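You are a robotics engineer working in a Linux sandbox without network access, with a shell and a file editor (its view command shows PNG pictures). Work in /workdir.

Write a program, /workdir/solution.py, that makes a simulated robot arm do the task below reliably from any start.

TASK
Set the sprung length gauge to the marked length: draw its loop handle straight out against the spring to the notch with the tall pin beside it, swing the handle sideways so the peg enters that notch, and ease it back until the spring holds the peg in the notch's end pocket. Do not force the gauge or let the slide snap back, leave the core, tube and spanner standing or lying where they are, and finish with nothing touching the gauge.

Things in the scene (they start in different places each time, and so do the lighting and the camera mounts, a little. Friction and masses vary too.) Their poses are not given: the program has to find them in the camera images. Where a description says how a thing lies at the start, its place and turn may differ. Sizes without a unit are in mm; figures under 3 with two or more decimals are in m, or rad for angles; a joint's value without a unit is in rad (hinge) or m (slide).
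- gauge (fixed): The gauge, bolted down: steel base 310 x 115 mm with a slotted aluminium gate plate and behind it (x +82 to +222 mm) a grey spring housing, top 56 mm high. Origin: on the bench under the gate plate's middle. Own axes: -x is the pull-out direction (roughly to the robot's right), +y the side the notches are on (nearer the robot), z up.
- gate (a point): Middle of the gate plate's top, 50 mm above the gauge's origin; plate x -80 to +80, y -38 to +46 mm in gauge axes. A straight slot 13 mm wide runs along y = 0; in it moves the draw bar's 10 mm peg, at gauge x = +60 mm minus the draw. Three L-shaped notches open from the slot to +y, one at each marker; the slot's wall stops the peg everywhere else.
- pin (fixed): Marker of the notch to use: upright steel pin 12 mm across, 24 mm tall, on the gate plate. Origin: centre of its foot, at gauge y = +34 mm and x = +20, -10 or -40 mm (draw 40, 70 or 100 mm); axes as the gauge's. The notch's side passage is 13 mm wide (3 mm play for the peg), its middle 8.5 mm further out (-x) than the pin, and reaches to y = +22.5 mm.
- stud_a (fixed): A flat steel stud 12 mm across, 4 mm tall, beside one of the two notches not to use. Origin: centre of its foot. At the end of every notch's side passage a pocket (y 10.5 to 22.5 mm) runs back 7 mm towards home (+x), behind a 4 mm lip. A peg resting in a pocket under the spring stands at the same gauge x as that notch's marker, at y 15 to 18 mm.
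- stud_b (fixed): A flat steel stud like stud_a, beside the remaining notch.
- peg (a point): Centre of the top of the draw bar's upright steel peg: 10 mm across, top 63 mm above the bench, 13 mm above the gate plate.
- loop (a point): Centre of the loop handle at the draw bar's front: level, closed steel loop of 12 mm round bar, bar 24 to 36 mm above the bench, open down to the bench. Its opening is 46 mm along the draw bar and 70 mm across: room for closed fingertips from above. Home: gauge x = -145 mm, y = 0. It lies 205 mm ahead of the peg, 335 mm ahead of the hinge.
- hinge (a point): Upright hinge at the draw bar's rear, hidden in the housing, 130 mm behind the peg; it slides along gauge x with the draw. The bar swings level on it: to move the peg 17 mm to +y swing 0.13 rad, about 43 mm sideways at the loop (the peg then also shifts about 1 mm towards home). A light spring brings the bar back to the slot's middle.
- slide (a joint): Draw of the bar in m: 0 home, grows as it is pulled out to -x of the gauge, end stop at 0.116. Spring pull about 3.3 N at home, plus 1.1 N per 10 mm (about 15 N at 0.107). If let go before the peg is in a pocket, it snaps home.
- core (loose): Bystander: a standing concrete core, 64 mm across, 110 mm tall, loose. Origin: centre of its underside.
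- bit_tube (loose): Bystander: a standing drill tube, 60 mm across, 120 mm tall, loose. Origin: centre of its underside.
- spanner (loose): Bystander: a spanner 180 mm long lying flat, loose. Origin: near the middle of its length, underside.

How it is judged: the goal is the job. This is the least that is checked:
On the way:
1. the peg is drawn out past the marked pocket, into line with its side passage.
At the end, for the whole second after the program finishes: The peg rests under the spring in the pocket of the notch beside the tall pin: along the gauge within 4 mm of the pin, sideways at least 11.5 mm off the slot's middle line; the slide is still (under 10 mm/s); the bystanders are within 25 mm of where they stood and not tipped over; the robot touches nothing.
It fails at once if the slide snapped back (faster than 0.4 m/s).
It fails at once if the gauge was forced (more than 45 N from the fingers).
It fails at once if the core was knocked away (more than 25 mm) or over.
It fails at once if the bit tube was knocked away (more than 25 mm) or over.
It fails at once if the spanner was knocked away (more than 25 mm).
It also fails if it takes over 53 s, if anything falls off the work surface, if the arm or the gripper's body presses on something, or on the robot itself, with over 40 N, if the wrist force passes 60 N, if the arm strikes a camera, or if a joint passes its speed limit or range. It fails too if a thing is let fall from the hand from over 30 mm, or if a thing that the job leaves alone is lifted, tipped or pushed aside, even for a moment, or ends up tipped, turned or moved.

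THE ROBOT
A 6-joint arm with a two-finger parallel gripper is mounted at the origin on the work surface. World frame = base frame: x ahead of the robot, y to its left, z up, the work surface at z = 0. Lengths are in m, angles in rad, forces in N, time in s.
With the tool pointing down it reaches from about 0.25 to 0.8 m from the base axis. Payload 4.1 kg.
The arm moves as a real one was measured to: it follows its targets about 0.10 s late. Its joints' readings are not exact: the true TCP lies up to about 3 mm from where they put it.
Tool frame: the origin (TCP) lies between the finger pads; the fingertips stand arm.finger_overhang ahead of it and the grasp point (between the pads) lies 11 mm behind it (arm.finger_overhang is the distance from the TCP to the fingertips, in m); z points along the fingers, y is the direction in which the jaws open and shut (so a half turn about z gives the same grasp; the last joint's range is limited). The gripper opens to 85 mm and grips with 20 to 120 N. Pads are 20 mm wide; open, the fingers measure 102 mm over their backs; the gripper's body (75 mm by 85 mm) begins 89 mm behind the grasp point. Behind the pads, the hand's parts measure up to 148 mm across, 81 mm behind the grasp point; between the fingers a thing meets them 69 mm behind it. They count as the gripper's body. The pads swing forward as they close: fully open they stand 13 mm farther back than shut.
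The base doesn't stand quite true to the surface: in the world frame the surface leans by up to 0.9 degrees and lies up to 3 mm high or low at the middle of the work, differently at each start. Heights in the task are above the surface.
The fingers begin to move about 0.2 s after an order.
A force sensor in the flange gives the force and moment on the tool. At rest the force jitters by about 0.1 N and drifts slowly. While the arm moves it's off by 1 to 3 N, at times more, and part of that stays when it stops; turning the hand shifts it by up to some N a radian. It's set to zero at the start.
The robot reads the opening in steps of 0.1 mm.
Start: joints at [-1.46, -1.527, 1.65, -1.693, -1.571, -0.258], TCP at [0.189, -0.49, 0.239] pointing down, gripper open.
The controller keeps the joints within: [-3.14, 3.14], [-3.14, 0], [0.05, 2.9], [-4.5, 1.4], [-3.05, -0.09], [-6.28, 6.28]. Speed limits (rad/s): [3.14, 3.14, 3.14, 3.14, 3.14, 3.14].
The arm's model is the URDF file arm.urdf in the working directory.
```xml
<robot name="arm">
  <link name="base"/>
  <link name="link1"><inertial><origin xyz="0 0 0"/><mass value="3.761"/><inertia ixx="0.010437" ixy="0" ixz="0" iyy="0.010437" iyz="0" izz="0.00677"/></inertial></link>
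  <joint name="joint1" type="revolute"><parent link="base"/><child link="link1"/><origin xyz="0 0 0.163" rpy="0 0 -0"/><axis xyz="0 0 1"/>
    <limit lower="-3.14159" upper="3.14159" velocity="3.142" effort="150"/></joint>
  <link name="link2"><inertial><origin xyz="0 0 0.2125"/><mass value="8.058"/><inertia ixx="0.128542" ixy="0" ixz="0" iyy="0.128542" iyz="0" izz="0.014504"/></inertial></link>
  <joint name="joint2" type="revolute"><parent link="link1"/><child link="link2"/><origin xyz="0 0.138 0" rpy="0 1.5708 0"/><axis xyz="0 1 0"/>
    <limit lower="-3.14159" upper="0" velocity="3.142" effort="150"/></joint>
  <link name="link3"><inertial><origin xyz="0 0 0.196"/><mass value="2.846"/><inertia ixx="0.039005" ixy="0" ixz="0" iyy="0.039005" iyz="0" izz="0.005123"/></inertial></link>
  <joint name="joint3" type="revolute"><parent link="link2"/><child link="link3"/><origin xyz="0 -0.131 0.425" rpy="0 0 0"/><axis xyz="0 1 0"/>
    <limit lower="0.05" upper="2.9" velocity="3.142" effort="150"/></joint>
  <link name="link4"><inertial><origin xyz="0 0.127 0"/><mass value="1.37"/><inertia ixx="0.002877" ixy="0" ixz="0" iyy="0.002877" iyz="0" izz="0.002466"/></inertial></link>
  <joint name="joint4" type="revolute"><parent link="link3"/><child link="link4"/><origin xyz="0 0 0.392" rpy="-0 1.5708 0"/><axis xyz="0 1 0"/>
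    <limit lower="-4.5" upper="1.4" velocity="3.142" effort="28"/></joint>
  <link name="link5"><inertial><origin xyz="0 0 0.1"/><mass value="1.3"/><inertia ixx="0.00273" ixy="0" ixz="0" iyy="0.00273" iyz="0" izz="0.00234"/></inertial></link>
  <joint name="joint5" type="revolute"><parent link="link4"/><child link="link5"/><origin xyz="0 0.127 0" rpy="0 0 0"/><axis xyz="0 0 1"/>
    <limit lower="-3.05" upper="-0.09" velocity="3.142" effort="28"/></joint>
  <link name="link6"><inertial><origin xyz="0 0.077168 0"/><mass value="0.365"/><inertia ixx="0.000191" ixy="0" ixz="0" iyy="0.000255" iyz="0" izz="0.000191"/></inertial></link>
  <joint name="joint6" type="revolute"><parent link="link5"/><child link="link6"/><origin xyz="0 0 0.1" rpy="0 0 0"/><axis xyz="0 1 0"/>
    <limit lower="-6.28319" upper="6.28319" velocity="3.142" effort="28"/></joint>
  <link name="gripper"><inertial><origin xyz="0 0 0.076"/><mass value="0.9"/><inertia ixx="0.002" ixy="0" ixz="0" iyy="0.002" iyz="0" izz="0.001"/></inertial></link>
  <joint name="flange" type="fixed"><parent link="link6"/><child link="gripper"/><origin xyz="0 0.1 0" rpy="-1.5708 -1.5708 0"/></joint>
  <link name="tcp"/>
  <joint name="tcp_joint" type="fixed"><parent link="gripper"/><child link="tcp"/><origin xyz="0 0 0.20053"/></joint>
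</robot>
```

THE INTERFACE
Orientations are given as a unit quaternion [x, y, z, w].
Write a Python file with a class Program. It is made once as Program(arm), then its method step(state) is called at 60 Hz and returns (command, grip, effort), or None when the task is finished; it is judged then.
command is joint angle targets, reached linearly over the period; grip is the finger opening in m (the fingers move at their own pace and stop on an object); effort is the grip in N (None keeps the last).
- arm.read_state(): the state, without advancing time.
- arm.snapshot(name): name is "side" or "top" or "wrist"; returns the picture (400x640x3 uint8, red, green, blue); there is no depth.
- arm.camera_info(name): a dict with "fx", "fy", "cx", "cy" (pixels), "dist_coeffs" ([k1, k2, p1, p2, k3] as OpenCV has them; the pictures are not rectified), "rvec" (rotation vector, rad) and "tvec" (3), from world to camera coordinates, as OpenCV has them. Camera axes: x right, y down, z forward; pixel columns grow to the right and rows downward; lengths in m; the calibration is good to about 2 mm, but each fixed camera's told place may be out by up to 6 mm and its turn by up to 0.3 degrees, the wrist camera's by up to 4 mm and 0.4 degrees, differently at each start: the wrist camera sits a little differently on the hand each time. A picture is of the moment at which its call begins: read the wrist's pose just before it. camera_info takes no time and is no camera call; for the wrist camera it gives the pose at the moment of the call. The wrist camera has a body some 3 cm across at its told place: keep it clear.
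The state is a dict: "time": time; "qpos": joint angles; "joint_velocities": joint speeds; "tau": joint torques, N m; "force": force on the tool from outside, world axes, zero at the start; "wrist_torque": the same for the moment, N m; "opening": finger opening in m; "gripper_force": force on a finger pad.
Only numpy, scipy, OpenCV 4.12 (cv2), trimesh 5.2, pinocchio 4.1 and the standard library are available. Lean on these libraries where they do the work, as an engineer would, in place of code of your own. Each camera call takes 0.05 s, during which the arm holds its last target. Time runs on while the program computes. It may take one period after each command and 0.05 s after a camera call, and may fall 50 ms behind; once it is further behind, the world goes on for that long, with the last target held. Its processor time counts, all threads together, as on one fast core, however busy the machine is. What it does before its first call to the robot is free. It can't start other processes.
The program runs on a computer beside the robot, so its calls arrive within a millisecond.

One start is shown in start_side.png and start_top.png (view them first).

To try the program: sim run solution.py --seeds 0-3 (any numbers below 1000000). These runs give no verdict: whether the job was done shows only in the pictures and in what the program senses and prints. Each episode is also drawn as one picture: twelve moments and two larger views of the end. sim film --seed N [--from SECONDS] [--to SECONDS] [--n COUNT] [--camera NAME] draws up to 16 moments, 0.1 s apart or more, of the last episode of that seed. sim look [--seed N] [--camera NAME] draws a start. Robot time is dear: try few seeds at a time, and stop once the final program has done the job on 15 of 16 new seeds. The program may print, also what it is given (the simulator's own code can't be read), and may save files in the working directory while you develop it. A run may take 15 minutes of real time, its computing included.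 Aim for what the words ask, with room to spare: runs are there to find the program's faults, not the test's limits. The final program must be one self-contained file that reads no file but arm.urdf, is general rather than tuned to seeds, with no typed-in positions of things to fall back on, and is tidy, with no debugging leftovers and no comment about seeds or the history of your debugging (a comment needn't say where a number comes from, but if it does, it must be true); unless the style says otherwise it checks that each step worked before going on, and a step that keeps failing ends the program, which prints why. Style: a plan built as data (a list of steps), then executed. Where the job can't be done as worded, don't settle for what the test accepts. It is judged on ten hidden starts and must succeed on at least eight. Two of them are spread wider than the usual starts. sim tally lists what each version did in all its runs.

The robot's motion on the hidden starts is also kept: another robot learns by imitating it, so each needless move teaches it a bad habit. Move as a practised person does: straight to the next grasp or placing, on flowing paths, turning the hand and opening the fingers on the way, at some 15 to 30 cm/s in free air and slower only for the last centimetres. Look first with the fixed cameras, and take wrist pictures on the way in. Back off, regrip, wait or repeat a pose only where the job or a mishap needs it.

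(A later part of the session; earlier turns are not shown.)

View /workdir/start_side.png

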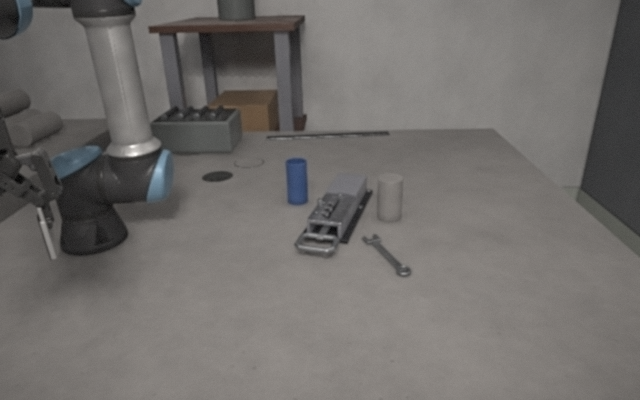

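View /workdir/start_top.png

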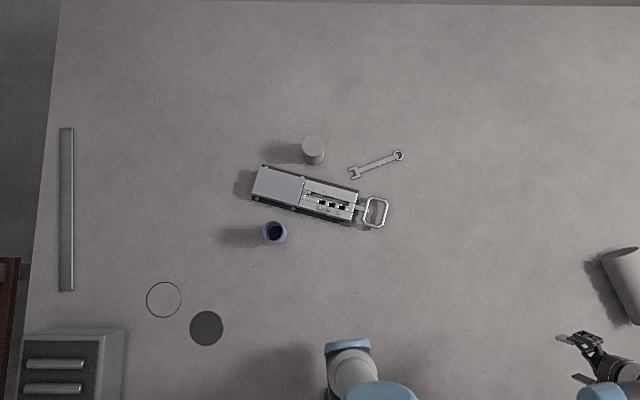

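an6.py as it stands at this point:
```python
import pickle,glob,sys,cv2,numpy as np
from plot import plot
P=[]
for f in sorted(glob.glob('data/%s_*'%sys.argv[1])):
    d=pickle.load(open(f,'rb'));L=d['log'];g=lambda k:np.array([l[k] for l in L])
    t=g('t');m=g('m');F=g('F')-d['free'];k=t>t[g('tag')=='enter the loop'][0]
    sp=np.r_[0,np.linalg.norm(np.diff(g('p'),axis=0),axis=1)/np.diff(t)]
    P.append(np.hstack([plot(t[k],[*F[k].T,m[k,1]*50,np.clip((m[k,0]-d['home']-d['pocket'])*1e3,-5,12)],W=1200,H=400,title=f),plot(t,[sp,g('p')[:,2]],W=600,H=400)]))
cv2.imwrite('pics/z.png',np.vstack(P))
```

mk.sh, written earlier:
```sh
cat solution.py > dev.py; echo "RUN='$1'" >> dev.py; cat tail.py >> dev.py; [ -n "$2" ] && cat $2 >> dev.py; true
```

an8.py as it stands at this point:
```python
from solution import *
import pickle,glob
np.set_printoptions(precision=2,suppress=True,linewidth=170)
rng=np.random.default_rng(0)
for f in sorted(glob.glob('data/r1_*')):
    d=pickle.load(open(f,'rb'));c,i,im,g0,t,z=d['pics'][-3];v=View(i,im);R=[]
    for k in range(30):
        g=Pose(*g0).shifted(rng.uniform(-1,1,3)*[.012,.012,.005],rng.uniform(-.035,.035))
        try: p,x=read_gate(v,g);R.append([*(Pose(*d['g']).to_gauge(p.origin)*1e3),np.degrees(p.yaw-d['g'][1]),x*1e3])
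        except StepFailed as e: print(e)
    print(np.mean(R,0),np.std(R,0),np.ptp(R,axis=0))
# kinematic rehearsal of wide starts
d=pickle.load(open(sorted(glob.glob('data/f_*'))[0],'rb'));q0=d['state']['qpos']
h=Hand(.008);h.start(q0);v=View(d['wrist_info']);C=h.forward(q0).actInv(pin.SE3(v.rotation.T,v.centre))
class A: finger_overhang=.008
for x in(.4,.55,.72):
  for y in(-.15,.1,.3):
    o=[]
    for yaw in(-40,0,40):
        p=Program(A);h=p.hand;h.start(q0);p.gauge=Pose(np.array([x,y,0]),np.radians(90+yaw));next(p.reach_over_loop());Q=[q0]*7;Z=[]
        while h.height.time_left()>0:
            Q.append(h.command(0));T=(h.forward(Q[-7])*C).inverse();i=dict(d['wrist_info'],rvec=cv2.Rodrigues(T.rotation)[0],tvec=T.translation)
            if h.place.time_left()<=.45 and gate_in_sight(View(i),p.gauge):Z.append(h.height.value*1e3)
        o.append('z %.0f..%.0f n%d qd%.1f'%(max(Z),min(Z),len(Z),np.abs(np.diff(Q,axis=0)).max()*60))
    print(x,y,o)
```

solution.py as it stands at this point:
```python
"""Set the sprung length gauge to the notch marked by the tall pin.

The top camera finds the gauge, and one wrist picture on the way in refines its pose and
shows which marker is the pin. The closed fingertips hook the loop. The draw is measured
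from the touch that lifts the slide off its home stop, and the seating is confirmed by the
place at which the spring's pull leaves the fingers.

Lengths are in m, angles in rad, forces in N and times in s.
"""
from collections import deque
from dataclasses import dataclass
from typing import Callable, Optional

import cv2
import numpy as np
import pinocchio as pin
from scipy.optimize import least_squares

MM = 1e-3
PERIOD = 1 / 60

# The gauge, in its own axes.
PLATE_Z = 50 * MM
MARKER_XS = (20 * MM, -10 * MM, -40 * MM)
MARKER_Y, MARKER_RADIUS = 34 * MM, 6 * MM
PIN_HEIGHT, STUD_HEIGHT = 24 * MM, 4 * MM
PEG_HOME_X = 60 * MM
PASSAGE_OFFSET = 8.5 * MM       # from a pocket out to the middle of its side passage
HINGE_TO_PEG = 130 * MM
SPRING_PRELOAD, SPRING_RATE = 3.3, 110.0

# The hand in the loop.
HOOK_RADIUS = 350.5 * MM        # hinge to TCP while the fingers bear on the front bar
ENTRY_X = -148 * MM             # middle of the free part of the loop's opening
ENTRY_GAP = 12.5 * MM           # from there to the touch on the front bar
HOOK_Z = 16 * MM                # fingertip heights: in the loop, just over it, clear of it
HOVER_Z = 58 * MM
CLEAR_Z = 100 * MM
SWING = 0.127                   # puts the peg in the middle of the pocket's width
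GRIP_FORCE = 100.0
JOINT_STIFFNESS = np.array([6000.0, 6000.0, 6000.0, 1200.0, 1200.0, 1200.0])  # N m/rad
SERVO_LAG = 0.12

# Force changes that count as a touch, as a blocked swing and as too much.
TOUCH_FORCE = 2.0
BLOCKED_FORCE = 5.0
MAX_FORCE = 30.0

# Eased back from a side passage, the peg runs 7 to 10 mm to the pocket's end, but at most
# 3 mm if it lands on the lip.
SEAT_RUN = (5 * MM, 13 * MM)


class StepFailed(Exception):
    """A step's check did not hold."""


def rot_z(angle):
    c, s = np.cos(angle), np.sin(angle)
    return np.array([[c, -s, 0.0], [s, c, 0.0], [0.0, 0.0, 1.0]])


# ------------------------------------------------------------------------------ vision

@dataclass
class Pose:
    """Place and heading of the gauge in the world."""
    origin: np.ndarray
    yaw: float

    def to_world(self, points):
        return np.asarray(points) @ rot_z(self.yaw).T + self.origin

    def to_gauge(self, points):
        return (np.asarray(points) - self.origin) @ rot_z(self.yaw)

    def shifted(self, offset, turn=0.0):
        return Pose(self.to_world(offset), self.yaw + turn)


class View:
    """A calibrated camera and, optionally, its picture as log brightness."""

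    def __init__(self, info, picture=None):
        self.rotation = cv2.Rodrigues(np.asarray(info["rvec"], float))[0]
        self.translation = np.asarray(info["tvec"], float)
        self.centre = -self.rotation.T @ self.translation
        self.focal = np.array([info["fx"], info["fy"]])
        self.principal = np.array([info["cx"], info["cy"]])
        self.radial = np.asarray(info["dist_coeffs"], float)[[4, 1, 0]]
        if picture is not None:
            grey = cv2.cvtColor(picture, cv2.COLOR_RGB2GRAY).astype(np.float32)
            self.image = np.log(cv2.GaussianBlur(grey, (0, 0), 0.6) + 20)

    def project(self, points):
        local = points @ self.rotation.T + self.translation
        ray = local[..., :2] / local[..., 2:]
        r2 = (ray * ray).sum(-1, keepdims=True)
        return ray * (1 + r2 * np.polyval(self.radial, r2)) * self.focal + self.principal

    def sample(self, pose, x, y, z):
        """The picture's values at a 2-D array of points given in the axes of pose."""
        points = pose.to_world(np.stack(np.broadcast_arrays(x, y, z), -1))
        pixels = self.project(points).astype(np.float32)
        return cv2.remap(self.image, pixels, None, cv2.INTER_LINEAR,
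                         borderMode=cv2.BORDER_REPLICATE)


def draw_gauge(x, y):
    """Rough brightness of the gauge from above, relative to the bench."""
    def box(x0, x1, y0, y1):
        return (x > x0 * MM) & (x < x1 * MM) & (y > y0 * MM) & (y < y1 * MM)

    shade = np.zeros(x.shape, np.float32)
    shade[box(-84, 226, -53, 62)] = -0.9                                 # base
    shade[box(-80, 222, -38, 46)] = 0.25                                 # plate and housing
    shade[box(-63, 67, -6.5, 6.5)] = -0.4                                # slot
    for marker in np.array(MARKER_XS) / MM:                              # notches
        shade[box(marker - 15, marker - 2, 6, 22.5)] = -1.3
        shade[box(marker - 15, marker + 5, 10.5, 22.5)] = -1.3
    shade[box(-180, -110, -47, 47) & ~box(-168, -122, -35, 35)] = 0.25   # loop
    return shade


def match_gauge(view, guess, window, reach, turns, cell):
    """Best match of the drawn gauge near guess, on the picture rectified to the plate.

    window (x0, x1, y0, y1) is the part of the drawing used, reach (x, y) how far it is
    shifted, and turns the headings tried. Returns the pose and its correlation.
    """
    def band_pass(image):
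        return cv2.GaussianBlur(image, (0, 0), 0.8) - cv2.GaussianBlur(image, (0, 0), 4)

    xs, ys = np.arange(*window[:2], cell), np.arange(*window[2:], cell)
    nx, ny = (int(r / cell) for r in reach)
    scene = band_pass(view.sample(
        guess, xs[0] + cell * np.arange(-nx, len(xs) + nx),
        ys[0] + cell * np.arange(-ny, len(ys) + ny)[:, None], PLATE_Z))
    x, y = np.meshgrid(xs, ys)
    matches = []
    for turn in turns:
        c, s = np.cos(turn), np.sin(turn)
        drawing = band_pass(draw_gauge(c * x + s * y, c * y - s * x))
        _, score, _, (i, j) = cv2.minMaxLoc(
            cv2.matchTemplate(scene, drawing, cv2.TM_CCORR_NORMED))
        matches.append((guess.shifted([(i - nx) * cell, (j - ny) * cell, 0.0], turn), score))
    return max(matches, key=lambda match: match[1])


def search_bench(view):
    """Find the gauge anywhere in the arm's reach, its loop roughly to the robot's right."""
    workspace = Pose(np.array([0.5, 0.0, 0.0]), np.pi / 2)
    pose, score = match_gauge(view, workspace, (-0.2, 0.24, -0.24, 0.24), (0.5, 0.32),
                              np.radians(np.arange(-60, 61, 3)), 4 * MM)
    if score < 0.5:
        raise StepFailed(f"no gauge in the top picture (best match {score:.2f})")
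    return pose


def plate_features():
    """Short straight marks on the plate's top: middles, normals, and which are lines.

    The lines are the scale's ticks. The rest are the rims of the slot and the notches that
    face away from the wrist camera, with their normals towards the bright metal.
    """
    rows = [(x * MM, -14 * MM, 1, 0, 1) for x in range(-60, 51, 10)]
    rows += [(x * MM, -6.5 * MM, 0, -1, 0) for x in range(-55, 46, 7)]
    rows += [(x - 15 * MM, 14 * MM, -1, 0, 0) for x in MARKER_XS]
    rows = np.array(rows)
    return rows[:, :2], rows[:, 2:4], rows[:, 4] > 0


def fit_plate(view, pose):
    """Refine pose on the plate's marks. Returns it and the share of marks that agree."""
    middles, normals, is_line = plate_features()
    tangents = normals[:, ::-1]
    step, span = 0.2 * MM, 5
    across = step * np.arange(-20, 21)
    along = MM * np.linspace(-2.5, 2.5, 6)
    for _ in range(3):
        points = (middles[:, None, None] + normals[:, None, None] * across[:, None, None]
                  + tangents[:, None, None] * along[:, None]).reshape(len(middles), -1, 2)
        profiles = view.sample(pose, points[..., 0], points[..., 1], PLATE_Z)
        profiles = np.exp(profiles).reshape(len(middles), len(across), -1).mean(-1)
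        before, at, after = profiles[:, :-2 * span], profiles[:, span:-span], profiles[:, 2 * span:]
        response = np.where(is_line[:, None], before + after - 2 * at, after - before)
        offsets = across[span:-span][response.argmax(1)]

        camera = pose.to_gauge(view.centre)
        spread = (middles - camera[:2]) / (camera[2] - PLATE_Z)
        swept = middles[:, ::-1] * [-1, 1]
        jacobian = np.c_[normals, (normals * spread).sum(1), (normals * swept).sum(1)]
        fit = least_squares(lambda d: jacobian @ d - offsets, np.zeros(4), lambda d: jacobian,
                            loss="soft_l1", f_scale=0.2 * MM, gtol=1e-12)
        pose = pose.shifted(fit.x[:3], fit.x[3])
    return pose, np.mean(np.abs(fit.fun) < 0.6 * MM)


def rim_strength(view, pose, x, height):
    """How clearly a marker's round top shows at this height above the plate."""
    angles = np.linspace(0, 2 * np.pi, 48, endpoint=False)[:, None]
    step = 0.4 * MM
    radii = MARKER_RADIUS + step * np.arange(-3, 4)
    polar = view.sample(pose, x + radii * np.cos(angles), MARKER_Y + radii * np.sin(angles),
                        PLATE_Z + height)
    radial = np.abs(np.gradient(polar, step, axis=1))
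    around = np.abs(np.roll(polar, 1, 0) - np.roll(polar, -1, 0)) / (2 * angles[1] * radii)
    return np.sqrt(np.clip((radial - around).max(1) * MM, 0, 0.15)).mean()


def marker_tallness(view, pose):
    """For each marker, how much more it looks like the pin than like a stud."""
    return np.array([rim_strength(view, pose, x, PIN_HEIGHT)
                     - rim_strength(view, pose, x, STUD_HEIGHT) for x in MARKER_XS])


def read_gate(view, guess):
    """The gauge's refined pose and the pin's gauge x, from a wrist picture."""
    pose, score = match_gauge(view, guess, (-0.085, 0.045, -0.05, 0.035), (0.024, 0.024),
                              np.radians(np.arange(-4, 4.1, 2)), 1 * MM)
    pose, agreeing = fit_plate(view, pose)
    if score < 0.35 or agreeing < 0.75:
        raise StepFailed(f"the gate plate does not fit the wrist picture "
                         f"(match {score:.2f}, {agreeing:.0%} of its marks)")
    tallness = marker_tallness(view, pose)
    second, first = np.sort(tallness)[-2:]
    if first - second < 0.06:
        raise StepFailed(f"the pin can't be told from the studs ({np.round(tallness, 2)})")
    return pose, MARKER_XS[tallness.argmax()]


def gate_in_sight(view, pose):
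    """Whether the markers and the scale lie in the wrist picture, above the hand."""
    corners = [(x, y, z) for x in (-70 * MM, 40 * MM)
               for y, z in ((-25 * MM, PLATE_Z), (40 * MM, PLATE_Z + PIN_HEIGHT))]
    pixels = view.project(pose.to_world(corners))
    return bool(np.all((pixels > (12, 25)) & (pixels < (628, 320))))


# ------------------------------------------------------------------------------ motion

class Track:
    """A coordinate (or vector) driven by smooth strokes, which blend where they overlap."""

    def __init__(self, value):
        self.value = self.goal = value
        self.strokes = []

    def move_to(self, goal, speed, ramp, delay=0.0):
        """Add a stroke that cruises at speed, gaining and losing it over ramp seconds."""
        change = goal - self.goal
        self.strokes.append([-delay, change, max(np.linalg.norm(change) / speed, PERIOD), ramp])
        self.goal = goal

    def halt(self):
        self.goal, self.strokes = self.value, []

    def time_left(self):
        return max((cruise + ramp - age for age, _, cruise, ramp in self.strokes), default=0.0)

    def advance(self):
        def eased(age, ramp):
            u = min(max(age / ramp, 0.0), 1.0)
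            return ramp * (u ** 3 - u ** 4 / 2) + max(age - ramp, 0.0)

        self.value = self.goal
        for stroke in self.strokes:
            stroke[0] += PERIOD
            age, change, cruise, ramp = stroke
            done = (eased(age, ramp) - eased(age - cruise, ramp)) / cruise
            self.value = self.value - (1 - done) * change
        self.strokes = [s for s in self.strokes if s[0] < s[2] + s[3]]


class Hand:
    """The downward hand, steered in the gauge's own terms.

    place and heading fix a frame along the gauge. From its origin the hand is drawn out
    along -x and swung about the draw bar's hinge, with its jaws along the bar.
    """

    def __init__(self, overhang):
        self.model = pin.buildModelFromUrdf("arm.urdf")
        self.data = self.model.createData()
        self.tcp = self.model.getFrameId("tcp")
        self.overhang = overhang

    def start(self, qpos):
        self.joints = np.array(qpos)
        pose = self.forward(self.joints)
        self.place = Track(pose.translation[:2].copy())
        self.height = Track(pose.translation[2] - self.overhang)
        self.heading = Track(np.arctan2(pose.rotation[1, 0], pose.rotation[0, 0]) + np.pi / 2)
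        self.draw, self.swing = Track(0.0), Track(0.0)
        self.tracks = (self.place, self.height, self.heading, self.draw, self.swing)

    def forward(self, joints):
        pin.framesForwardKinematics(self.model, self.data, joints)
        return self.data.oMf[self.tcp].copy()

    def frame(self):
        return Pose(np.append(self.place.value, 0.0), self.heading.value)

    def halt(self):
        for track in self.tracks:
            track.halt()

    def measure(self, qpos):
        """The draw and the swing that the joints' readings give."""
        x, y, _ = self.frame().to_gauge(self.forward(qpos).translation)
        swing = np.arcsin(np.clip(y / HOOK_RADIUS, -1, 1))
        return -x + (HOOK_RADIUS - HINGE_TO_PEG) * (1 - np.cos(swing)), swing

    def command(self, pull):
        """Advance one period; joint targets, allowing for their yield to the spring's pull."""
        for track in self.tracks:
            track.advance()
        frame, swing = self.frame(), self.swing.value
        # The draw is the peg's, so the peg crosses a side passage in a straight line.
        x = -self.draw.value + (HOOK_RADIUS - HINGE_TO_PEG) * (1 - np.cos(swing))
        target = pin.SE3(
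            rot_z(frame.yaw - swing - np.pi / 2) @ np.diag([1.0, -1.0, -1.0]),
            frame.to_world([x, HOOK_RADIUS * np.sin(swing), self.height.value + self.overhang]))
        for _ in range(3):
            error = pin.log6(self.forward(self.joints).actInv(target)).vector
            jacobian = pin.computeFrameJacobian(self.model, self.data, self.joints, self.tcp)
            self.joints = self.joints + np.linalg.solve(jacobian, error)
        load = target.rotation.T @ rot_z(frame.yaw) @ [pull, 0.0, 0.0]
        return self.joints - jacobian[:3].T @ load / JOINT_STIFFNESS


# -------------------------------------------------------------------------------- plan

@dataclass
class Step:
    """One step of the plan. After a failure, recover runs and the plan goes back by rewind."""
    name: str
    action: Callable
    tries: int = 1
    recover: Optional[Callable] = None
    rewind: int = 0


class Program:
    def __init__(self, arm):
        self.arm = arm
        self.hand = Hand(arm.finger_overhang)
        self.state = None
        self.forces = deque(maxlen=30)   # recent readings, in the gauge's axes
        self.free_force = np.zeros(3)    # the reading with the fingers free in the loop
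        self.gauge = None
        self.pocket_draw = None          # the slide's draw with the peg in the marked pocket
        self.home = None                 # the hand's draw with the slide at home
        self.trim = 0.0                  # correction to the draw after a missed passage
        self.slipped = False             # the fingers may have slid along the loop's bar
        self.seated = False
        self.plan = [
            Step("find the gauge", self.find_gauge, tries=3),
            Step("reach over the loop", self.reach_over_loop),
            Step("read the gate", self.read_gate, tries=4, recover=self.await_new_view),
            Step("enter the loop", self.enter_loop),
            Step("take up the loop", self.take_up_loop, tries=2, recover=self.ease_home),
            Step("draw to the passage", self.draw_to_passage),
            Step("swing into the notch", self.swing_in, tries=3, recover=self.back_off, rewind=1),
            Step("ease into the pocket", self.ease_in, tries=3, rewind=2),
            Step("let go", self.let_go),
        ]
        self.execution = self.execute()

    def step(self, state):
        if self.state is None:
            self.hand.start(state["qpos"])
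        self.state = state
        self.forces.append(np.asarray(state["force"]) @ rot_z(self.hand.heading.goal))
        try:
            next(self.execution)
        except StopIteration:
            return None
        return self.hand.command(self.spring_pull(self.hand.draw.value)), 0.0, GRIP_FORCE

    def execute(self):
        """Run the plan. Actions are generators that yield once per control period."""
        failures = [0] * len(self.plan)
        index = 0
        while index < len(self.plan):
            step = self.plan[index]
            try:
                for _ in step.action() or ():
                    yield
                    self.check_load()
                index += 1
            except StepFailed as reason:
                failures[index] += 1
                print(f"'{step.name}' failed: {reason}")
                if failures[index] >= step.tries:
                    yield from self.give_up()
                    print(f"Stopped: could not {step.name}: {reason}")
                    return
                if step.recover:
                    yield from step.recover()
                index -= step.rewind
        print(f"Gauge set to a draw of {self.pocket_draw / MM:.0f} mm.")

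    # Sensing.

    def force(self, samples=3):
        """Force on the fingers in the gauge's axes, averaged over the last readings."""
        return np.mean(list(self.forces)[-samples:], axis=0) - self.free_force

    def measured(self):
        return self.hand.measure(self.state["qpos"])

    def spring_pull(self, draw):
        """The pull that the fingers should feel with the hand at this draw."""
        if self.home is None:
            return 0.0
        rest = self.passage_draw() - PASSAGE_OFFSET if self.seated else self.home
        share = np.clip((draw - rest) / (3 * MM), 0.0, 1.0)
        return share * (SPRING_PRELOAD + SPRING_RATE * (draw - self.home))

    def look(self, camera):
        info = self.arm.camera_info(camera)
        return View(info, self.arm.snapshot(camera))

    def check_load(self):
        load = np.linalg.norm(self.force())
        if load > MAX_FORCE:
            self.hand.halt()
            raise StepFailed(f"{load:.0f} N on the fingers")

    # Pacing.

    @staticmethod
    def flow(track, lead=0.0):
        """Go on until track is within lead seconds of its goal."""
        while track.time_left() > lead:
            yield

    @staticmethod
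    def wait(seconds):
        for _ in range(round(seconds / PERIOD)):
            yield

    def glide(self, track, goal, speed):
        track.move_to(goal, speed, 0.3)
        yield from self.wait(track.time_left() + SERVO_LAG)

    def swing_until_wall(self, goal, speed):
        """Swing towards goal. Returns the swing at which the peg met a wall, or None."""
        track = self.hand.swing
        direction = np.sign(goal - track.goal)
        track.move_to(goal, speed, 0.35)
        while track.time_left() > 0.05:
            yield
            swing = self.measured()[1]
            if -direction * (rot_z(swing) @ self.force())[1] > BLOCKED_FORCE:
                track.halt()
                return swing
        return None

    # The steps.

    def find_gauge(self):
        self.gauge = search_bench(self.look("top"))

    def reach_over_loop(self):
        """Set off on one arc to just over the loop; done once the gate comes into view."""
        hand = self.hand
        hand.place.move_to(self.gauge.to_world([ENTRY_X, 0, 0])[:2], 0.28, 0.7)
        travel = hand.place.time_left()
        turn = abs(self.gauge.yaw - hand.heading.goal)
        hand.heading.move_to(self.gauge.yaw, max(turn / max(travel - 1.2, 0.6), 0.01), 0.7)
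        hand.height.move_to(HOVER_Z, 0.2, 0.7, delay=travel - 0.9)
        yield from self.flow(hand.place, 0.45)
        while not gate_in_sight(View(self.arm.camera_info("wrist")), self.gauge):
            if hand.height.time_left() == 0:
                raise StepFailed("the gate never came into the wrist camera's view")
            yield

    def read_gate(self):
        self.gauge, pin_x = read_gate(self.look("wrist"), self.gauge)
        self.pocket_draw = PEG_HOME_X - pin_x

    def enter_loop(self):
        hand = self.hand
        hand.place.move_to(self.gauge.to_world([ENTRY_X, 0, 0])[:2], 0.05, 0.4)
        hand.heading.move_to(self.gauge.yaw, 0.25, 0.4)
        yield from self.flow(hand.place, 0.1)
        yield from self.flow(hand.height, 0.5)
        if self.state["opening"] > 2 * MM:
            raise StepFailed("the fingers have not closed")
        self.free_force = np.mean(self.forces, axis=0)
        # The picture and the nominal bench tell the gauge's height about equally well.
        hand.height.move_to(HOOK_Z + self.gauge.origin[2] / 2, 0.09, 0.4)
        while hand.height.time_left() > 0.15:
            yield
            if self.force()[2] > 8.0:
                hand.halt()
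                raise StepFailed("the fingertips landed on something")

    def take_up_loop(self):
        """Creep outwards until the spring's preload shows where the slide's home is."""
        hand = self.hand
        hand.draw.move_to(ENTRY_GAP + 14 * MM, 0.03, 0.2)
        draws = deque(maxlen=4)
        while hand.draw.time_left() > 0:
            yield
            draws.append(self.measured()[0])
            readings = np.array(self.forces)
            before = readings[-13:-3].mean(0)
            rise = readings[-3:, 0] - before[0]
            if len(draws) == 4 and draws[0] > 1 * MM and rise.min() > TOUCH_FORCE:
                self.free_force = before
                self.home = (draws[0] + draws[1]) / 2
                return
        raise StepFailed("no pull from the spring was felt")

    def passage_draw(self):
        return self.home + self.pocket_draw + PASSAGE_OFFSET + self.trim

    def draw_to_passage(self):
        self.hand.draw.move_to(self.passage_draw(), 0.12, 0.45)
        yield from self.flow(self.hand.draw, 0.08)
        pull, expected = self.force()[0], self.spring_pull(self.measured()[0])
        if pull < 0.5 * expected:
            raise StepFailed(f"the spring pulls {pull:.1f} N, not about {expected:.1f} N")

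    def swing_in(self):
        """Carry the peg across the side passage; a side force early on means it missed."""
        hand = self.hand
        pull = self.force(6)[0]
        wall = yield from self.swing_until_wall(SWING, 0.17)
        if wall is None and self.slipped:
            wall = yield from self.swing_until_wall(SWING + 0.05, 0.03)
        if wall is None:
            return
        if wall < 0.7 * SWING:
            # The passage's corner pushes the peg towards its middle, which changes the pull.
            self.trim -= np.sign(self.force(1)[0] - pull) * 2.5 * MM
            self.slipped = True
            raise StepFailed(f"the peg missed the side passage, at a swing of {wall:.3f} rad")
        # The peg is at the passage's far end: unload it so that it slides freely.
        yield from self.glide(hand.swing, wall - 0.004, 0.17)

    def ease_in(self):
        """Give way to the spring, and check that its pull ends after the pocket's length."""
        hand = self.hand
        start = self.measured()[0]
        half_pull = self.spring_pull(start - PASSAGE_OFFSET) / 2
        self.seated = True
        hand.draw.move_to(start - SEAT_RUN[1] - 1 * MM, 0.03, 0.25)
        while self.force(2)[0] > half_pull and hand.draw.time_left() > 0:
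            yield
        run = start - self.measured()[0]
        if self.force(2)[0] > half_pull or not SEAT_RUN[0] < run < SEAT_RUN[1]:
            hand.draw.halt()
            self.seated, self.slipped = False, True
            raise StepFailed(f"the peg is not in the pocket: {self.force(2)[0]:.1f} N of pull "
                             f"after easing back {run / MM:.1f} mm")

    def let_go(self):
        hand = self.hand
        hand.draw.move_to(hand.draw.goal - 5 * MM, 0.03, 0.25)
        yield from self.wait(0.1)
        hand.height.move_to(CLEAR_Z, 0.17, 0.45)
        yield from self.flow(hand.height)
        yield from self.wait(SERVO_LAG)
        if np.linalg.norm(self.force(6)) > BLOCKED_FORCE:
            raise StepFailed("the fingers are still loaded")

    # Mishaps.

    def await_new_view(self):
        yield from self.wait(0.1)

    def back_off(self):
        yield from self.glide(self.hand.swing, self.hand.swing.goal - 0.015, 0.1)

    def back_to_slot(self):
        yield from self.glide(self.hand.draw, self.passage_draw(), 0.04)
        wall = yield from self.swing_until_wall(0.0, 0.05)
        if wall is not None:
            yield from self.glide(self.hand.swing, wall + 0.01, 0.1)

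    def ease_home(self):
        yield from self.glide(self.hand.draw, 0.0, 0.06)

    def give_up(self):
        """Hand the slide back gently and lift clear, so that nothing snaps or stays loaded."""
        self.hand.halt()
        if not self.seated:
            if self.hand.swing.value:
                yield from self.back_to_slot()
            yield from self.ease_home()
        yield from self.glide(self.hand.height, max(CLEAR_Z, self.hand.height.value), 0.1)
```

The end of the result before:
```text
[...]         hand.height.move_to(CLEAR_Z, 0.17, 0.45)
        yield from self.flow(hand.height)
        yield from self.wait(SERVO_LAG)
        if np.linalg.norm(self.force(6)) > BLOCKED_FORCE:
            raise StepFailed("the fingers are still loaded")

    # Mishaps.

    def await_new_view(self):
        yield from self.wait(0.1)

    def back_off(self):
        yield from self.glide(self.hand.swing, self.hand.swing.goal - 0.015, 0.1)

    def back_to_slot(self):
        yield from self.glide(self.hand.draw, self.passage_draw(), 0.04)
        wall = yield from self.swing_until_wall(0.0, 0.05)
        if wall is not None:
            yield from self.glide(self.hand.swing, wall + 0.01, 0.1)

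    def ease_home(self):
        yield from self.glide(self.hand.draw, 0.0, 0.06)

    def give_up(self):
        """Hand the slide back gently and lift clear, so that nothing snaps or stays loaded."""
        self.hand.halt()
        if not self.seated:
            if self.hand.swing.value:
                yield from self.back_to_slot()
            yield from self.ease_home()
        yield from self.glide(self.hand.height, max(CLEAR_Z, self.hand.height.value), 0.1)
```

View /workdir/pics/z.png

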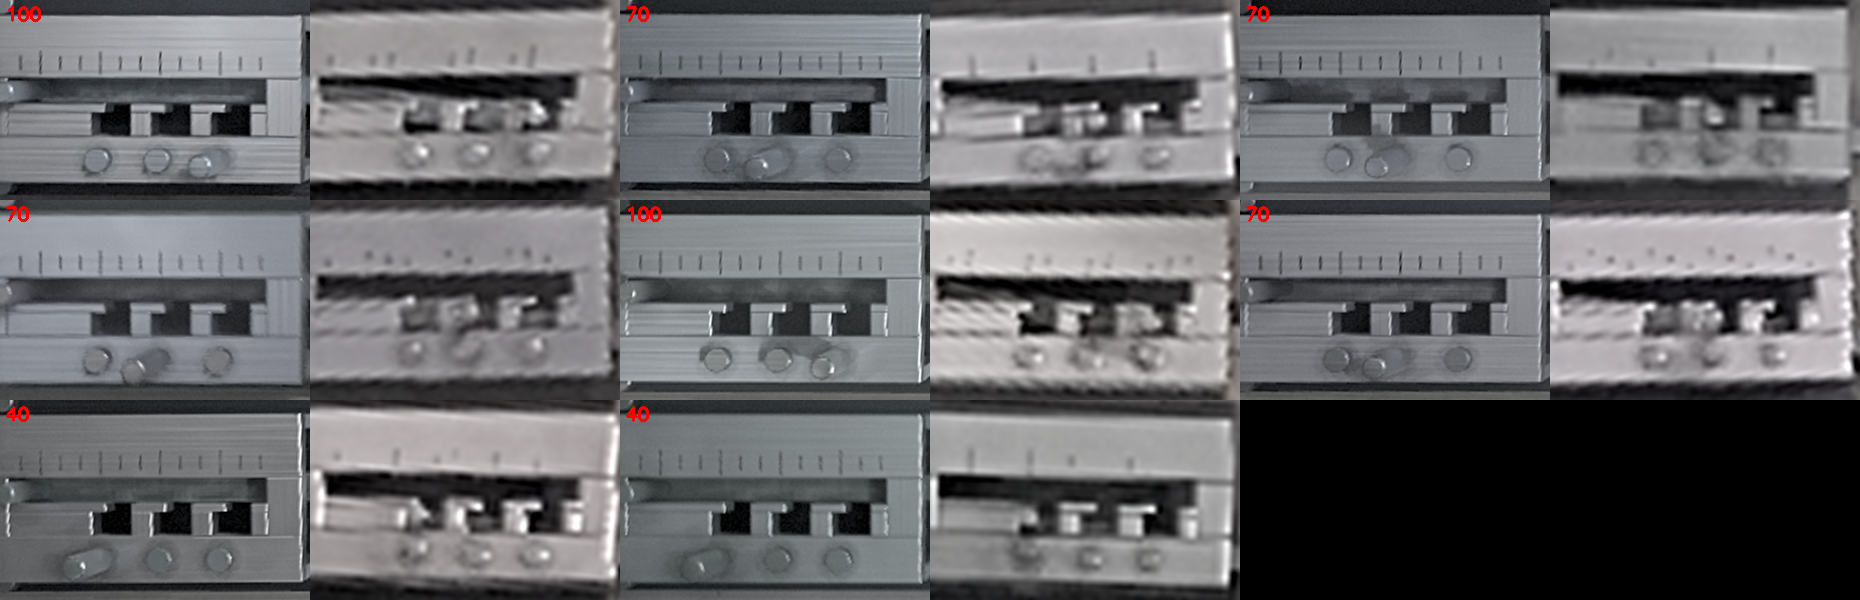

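```bash
cd /workdir; cat > an9.py <<'E'
from solution import *
import pickle,glob
np.set_printoptions(precision=2,suppress=True,linewidth=170)
d=pickle.load(open(glob.glob('data/r4_0.5449*')[0],'rb'));c,i,im,g0,t,z=d['pics'][1];v=View(i,im);g=Pose(*d['g'])
po,sc=match_gauge(v,Pose(*g0),(-0.085, 0.045, -0.05, 0.035), (0.024, 0.024),np.radians(np.arange(-4, 4.1, 2)), 1 * MM)
print(g.to_gauge(po.origin)*1e3,np.degrees(po.yaw-g.yaw))
for k in range(3):
    po,a=fit_plate(v,po);print(g.to_gauge(po.origin)*1e3,np.degrees(po.yaw-g.yaw),a)
A=[cv2.resize(im[60:300,0:300,::-1],None,fx=3,fy=3,interpolation=cv2.INTER_CUBIC)]
for f in ('data/r4_0.5956*',):
    d=pickle.load(open(glob.glob(f)[0],'rb'));A.append(cv2.resize(d['pics'][1][2][60:300,0:300,::-1],None,fx=3,fy=3,interpolation=cv2.INTER_CUBIC))
cv2.imwrite('pics/z.png',cv2.convertScaleAbs(np.hstack(A),alpha=1.6))
E
python an9.py
```

View /workdir/pics/z.png

```text
[-0.79 -0.29  2.9 ] 0.5000541005727183
[ 0.68 -0.2   1.74] -0.12887956148476712 0.6
[-4.48 -1.1   9.44] -0.1283587045295533 0.6333333333333333
[-4.46 -1.1   9.41] -0.10196611851167256 0.6333333333333333
```

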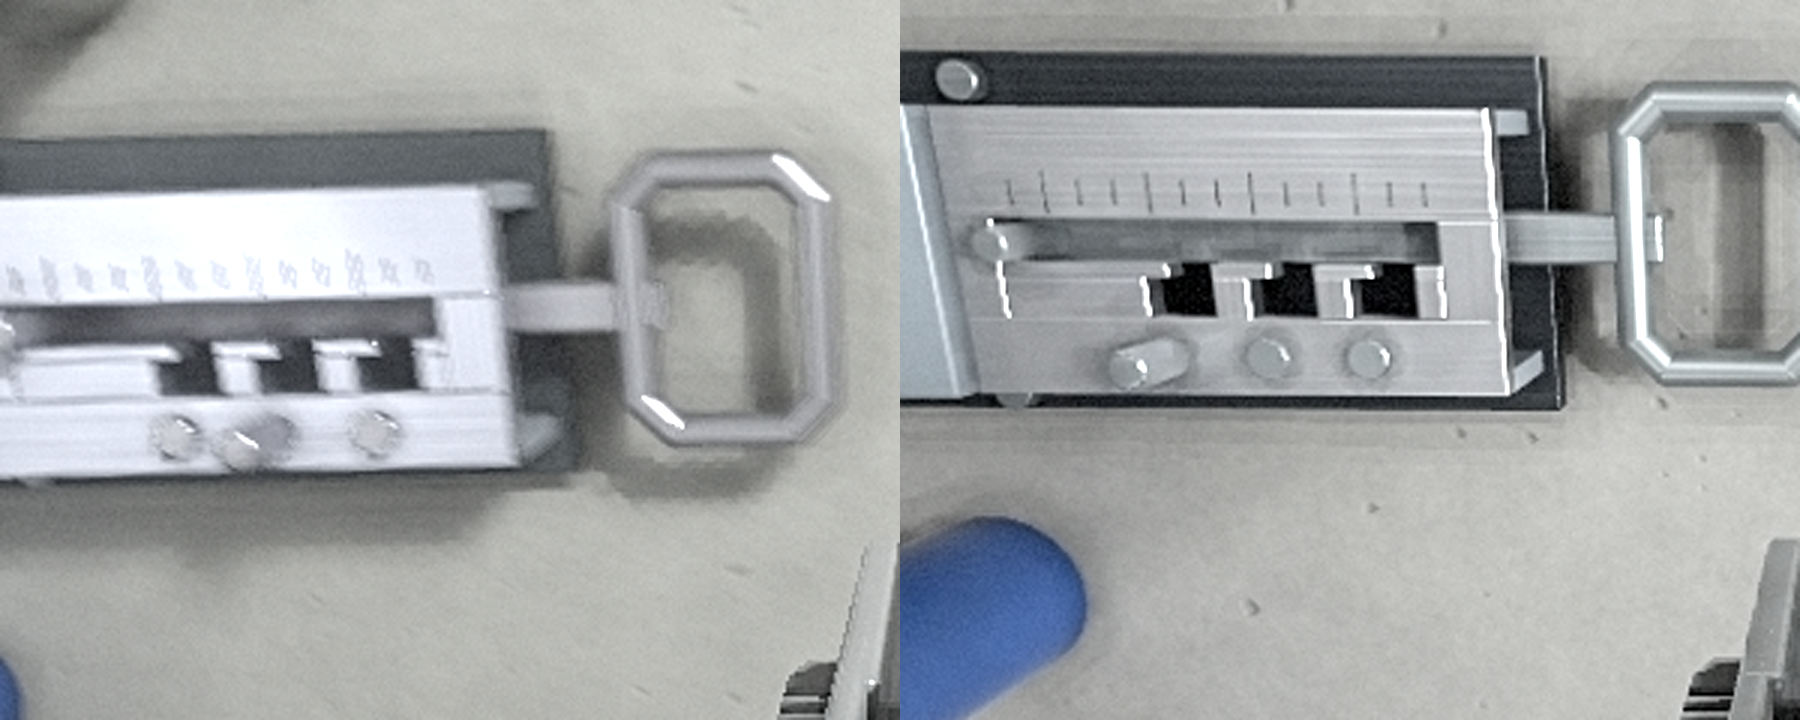

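```bash
cd /workdir; python - <<'E'
s=open('solution.py').read()
def rep(a,b):
    global s
    assert s.count(a)==1,a
    s=s.replace(a,b)
rep('from scipy.optimize','from scipy.ndimage import gaussian_filter1d\nfrom scipy.optimize')
rep('''    step, span = 0.2 * MM, 5
    across = step * np.arange(-20, 21)
''','''    step, span = 0.2 * MM, 14
    across = step * np.arange(-29, 30)
''')
rep('''        before, at, after =''','''        profiles = gaussian_filter1d(profiles, 1 * MM / step)   # evens out motion blur
        before, at, after =''')
rep('''before + after - 2 * at, after - before)''','''before + after - 2 * at,
                            np.gradient(at, axis=1))''')
rep('np.abs(fit.fun) < 0.6 * MM','np.abs(fit.fun) < 0.8 * MM')
open('solution.py','w').write(s)
E
cat > an10.py <<'E'
from solution import *
import solution as S
import pickle,glob
np.set_printoptions(precision=2,suppress=True,linewidth=170)
rng=np.random.default_rng(0)
D=[]
for f in sorted(glob.glob('data/r4_*')+glob.glob('data/r3_*')):
    d=pickle.load(open(f,'rb'))
    for c,i,im,g0,t,z in d['pics'][1:-2]: D.append((i,im,Pose(*g0),int(round((d['pocket']-.04)/.03))))
for f in sorted(glob.glob('data/p1*')):
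    d=pickle.load(open(f,'rb'));p=d['pics'][0];g=search_bench(View(p['info'],p['img']))
    for p in d['pics'][3:7]:D.append((p['info'],p['img'],g,1 if g.origin[0]<.55 else 2))
def blur(im,L,a):
    k=np.zeros((15,15),np.float32)
    for u in np.linspace(-L/2,L/2,20):
        M=np.float32([[1,0,u*np.cos(a)],[0,1,u*np.sin(a)]]);e=np.zeros((15,15),np.float32);e[7,7]=1;k+=cv2.warpAffine(e,M,(15,15))
    return np.clip(cv2.filter2D(im.astype(np.float32),-1,k/k.sum())+rng.normal(0,1.5*(L>0),im.shape),0,255).astype(np.uint8)
def rim(view,pose,x,height,half):
    c=pose.to_gauge(view.centre);a0=np.arctan2(MARKER_Y-c[1],x-c[0])
    ang=(a0+np.linspace(-half,half,31))[:,None];step=.4*MM;r=MARKER_RADIUS+step*np.arange(-3,4)
    P=view.sample(pose,x+r*np.cos(ang),MARKER_Y+r*np.sin(ang),PLATE_Z+height)
    rad=np.abs(np.gradient(P,step,axis=1));ar=np.abs(np.gradient(P,ang[1,0]-ang[0,0],axis=0))/r
    return np.sqrt(np.clip((rad-ar).max(1)*MM,0,.15)).mean()
def far(h): return lambda v,p:np.array([rim(v,p,x,PIN_HEIGHT,h)-rim(v,p,x,STUD_HEIGHT,h) for x in MARKER_XS])
def odd(v,p):
    u=np.arange(-9,9.1,.75)*MM;X,Y=np.meshgrid(u,u);m=X*X+Y*Y<(9*MM)**2;out=np.zeros((3,3))
    for h in(STUD_HEIGHT,PIN_HEIGHT):
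        T=[v.sample(p,x+X,MARKER_Y+Y,PLATE_Z+h) for x in MARKER_XS];T=[(t-cv2.GaussianBlur(t,(0,0),3))[m] for t in T]
        out+=np.array([[np.abs(a-b).mean() for a in T] for b in T])
    s=-np.array([out[1,2],out[0,2],out[0,1]]);return s/-s.mean()
fs=dict(old=marker_tallness,f60=far(1.05),f75=far(1.3),f90=far(1.57),f110=far(1.9),odd=odd)
for L in(0,3,5):
    R={k:[] for k in fs};A=[]
    for i,im,g,k in D:
        for rep in range(1 if L==0 else 3):
            v=View(i,blur(im,L,rng.uniform(0,np.pi)));po,sc=match_gauge(v,g,(-0.085, 0.045, -0.05, 0.035), (0.024, 0.024),np.radians(np.arange(-4, 4.1, 2)), 1 * MM);p,a=fit_plate(v,po);A.append(a)
            for n,f in fs.items():
                t=f(v,p);R[n].append(t[k]-np.delete(t,k).max())
    print('L',L,'agree',np.sort(A)[:6])
    for n in R:print('  ',n,np.sort(R[n])[:6],'med %.2f'%np.median(R[n]))
E
python an10.py; python an8.py | head -3
```

```text
L 0 agree [1. 1. 1. 1. 1. 1.]
   old [0.05 0.09 0.09 0.12 0.12 0.14] med 0.23
   f60 [0.01 0.06 0.12 0.12 0.12 0.13] med 0.17
   f75 [0.02 0.07 0.09 0.09 0.1  0.11] med 0.19
   f90 [0.01 0.05 0.07 0.09 0.09 0.1 ] med 0.20
   f110 [0.01 0.03 0.04 0.08 0.09 0.12] med 0.22
   odd [0.36 0.44 0.48 0.48 0.48 0.56] med 0.62
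L 3 agree [1. 1. 1. 1. 1. 1.]
   old [0.02 0.03 0.03 0.04 0.04 0.04] med 0.17
   f60 [-0.    0.    0.    0.03  0.07  0.07] med 0.12
   f75 [0.01 0.01 0.02 0.02 0.06 0.07] med 0.13
   f90 [0.   0.01 0.02 0.02 0.02 0.04] med 0.13
   f110 [-0.    0.    0.01  0.01  0.01  0.02] med 0.15
   odd [0.38 0.41 0.46 0.46 0.48 0.48] med 0.66
L 5 agree [1. 1. 1. 1. 1. 1.]
   old [-0.03 -0.02 -0.01 -0.01 -0.    0.01] med 0.11
   f60 [-0.03 -0.02 -0.02 -0.02 -0.01 -0.  ] med 0.09
   f75 [-0.02 -0.01 -0.01 -0.01  0.    0.  ] med 0.09
   f90 [-0.02 -0.02 -0.01 -0.01 -0.    0.01] med 0.10
   f110 [-0.04 -0.02 -0.02 -0.01 -0.01 -0.01] med 0.11
   odd [0.39 0.4  0.46 0.46 0.47 0.48] med 0.66
[ -0.11  -0.06   0.19  -0.05 -10.  ] [0.05 0.01 0.09 0.02 0.  ] [0.21 0.06 0.39 0.07 0.  ]
[  0.02  -0.22  -0.06  -0.06 -10.  ] [0.1  0.03 0.17 0.02 0.  ] [0.38 0.13 0.72 0.07 0.  ]
[  0.05   0.    -0.11   0.21 -40.  ] [0.09 0.02 0.19 0.02 0.  ] [0.33 0.06 0.7  0.08 0.  ]
```

```bash
cd /workdir; python - <<'E'
s=open('solution.py').read()
def rep(a,b):
    global s
    assert s.count(a)==1,a
    s=s.replace(a,b)
def between(a,b,new):
    global s
    i=s.index(a); j=s.index(b,i)
    s=s[:i]+new+s[j:]
between('def rim_strength','def read_gate(view','''def marker_oddness(view, pose):
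    """For each marker, how alike the other two look: the pin is the odd one out.

    The markers are compared where a stud's top and where the pin's top would show.
    """
    radius = 1.5 * MARKER_RADIUS
    x, y = np.meshgrid(*2 * [np.linspace(-radius, radius, 25)])
    disc = np.hypot(x, y) < radius
    unlike = np.zeros(3)
    for height in (STUD_HEIGHT, PIN_HEIGHT):
        patches = [view.sample(pose, marker + x, MARKER_Y + y, PLATE_Z + height)
                   for marker in MARKER_XS]
        details = [(patch - cv2.GaussianBlur(patch, (0, 0), 3))[disc] for patch in patches]
        unlike += [np.abs(details[i - 1] - details[i - 2]).mean() for i in range(3)]
    return 1 - unlike / unlike.mean()


''')
between('    tallness = marker_tallness','def gate_in_sight','''    oddness = marker_oddness(view, pose)
    second, first = np.sort(oddness)[-2:]
    if first - second < 0.15:
        raise StepFailed(f"the pin can't be told from the studs ({np.round(oddness, 2)})")
    return pose, MARKER_XS[oddness.argmax()]


''')
rep('def read_gate(view','def inspect_gate(view')
rep('pin_x = read_gate(','pin_x = inspect_gate(')
rep('        yield from self.flow(hand.place, 0.45)\n','''        # In the bend, approach and descent shift the gate opposite ways in the picture.
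        yield from self.flow(hand.place, 0.25)
''')
rep('tries=4, recover=self.await_new_view','tries=3, recover=self.stop_to_look')
between('    def await_new_view','    def back_off','''    def stop_to_look(self):
        """Stand still for a sharp picture, from a little higher each time."""
        height = self.hand.height
        yield from self.glide(height, max(height.goal + 30 * MM, LOOK_Z), 0.2)

''')
rep('CLEAR_Z = 100 * MM\n','CLEAR_Z = 100 * MM\nLOOK_Z = 140 * MM               # fingertip height from which the whole gate is seen\n')
rep('''[:2], 0.05, 0.4)
''','''[:2], 0.08, 0.4)
        hand.height.move_to(HOVER_Z, 0.2, 0.4)
''')
open('solution.py','w').write(s)
E
sed -i 's/marker_tallness/marker_oddness/' an7.py; sed -i 's/read_gate(v,g)/inspect_gate(v,g)/; s/<=.45/<=.25/' an8.py; python an8.py
cat > inj.py <<'E'
_r=_P.read_gate
def _bad(s):
    if not hasattr(s,'once'):
        s.once=1; s.look('wrist'); raise StepFailed('injected')
    _r(s)
_P.read_gate=_bad
E
sh mk.sh r5a inj.py; sim run dev.py --seeds 101 | grep -v drawn;  sh mk.sh r5b; sim run dev.py --seeds 100 | grep -v drawn; python an7.py 'r5?'; python an6.py 'r5?'
```

View /workdir/pics/z.png

```text
[ -0.11  -0.06   0.19  -0.05 -10.  ] [0.05 0.01 0.09 0.02 0.  ] [0.21 0.06 0.39 0.07 0.  ]
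[  0.02  -0.22  -0.06  -0.06 -10.  ] [0.1  0.03 0.17 0.02 0.  ] [0.38 0.13 0.72 0.07 0.  ]
[  0.05   0.    -0.11   0.21 -40.  ] [0.09 0.02 0.19 0.02 0.  ] [0.33 0.06 0.7  0.08 0.  ]
0.4 -0.15 ['z 169..103 n21 qd0.6', 'z 168..102 n21 qd1.4', 'z 170..104 n21 qd1.7']
0.4 0.1 ['z 168..102 n21 qd0.9', 'z 171..102 n22 qd0.8', 'z 169..103 n21 qd0.8']
0.4 0.3 ['z 168..102 n21 qd1.1', 'z 170..104 n21 qd0.9', 'z 168..102 n21 qd0.8']
0.55 -0.15 ['z 170..104 n21 qd0.6', 'z 170..104 n21 qd0.7', 'z 168..102 n21 qd0.9']
0.55 0.1 ['z 171..102 n22 qd0.7', 'z 168..103 n21 qd0.6', 'z 169..103 n21 qd0.6']
0.55 0.3 ['z 170..104 n21 qd0.8', 'z 170..104 n21 qd0.7', 'z 170..104 n21 qd0.7']
0.72 -0.15 ['z 168..103 n21 qd0.5', 'z 171..102 n22 qd0.7', 'z 170..104 n21 qd1.2']
0.72 0.1 ['z 169..103 n21 qd0.6', 'z 171..102 n22 qd0.6', 'z 170..104 n21 qd0.9']
0.72 0.3 ['z 169..103 n21 qd0.7', 'z 169..103 n21 qd0.6', 'z 169..103 n21 qd1.0']
seed 101: ran (10.27 s)
  peaks (forces smoothed over 0.04 s; joint_speed as a share of its limit): {'wrist_N': 9.63, 'joint_speed': 0.19}
  printed:
    'read the gate' failed: injected
    Gauge set to a draw of 40 mm.
    home 13.0 [ 0.5961  0.0618 -0.0006] 1.672
1 run
seed 100: ran (9.62 s)
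  peaks (forces smoothed over 0.04 s; joint_speed as a share of its limit): {'wrist_N': 13.21, 'joint_speed': 0.21}
  printed:
    Gauge set to a draw of 70 mm.
    home 15.0 [ 0.5448  0.1355 -0.003 ] 1.334
1 run
r5a_0.5961_0.0618 n2 z140 sc0.62 ag1.00 [ 0.39 -0.25 -0.14] corr [-2.22  0.1  -0.63] -0.2deg home 13.0 pocket 40 slack -0.8 Fmax 10 T 8.9
r5b_0.5448_0.1355 n1 z168 sc0.77 ag1.00 [-0.23  0.36 -0.12] corr [12.38 -1.7  -3.02] 1.5deg home 15.0 pocket 70 slack -0.1 Fmax 13 T 8.2
```

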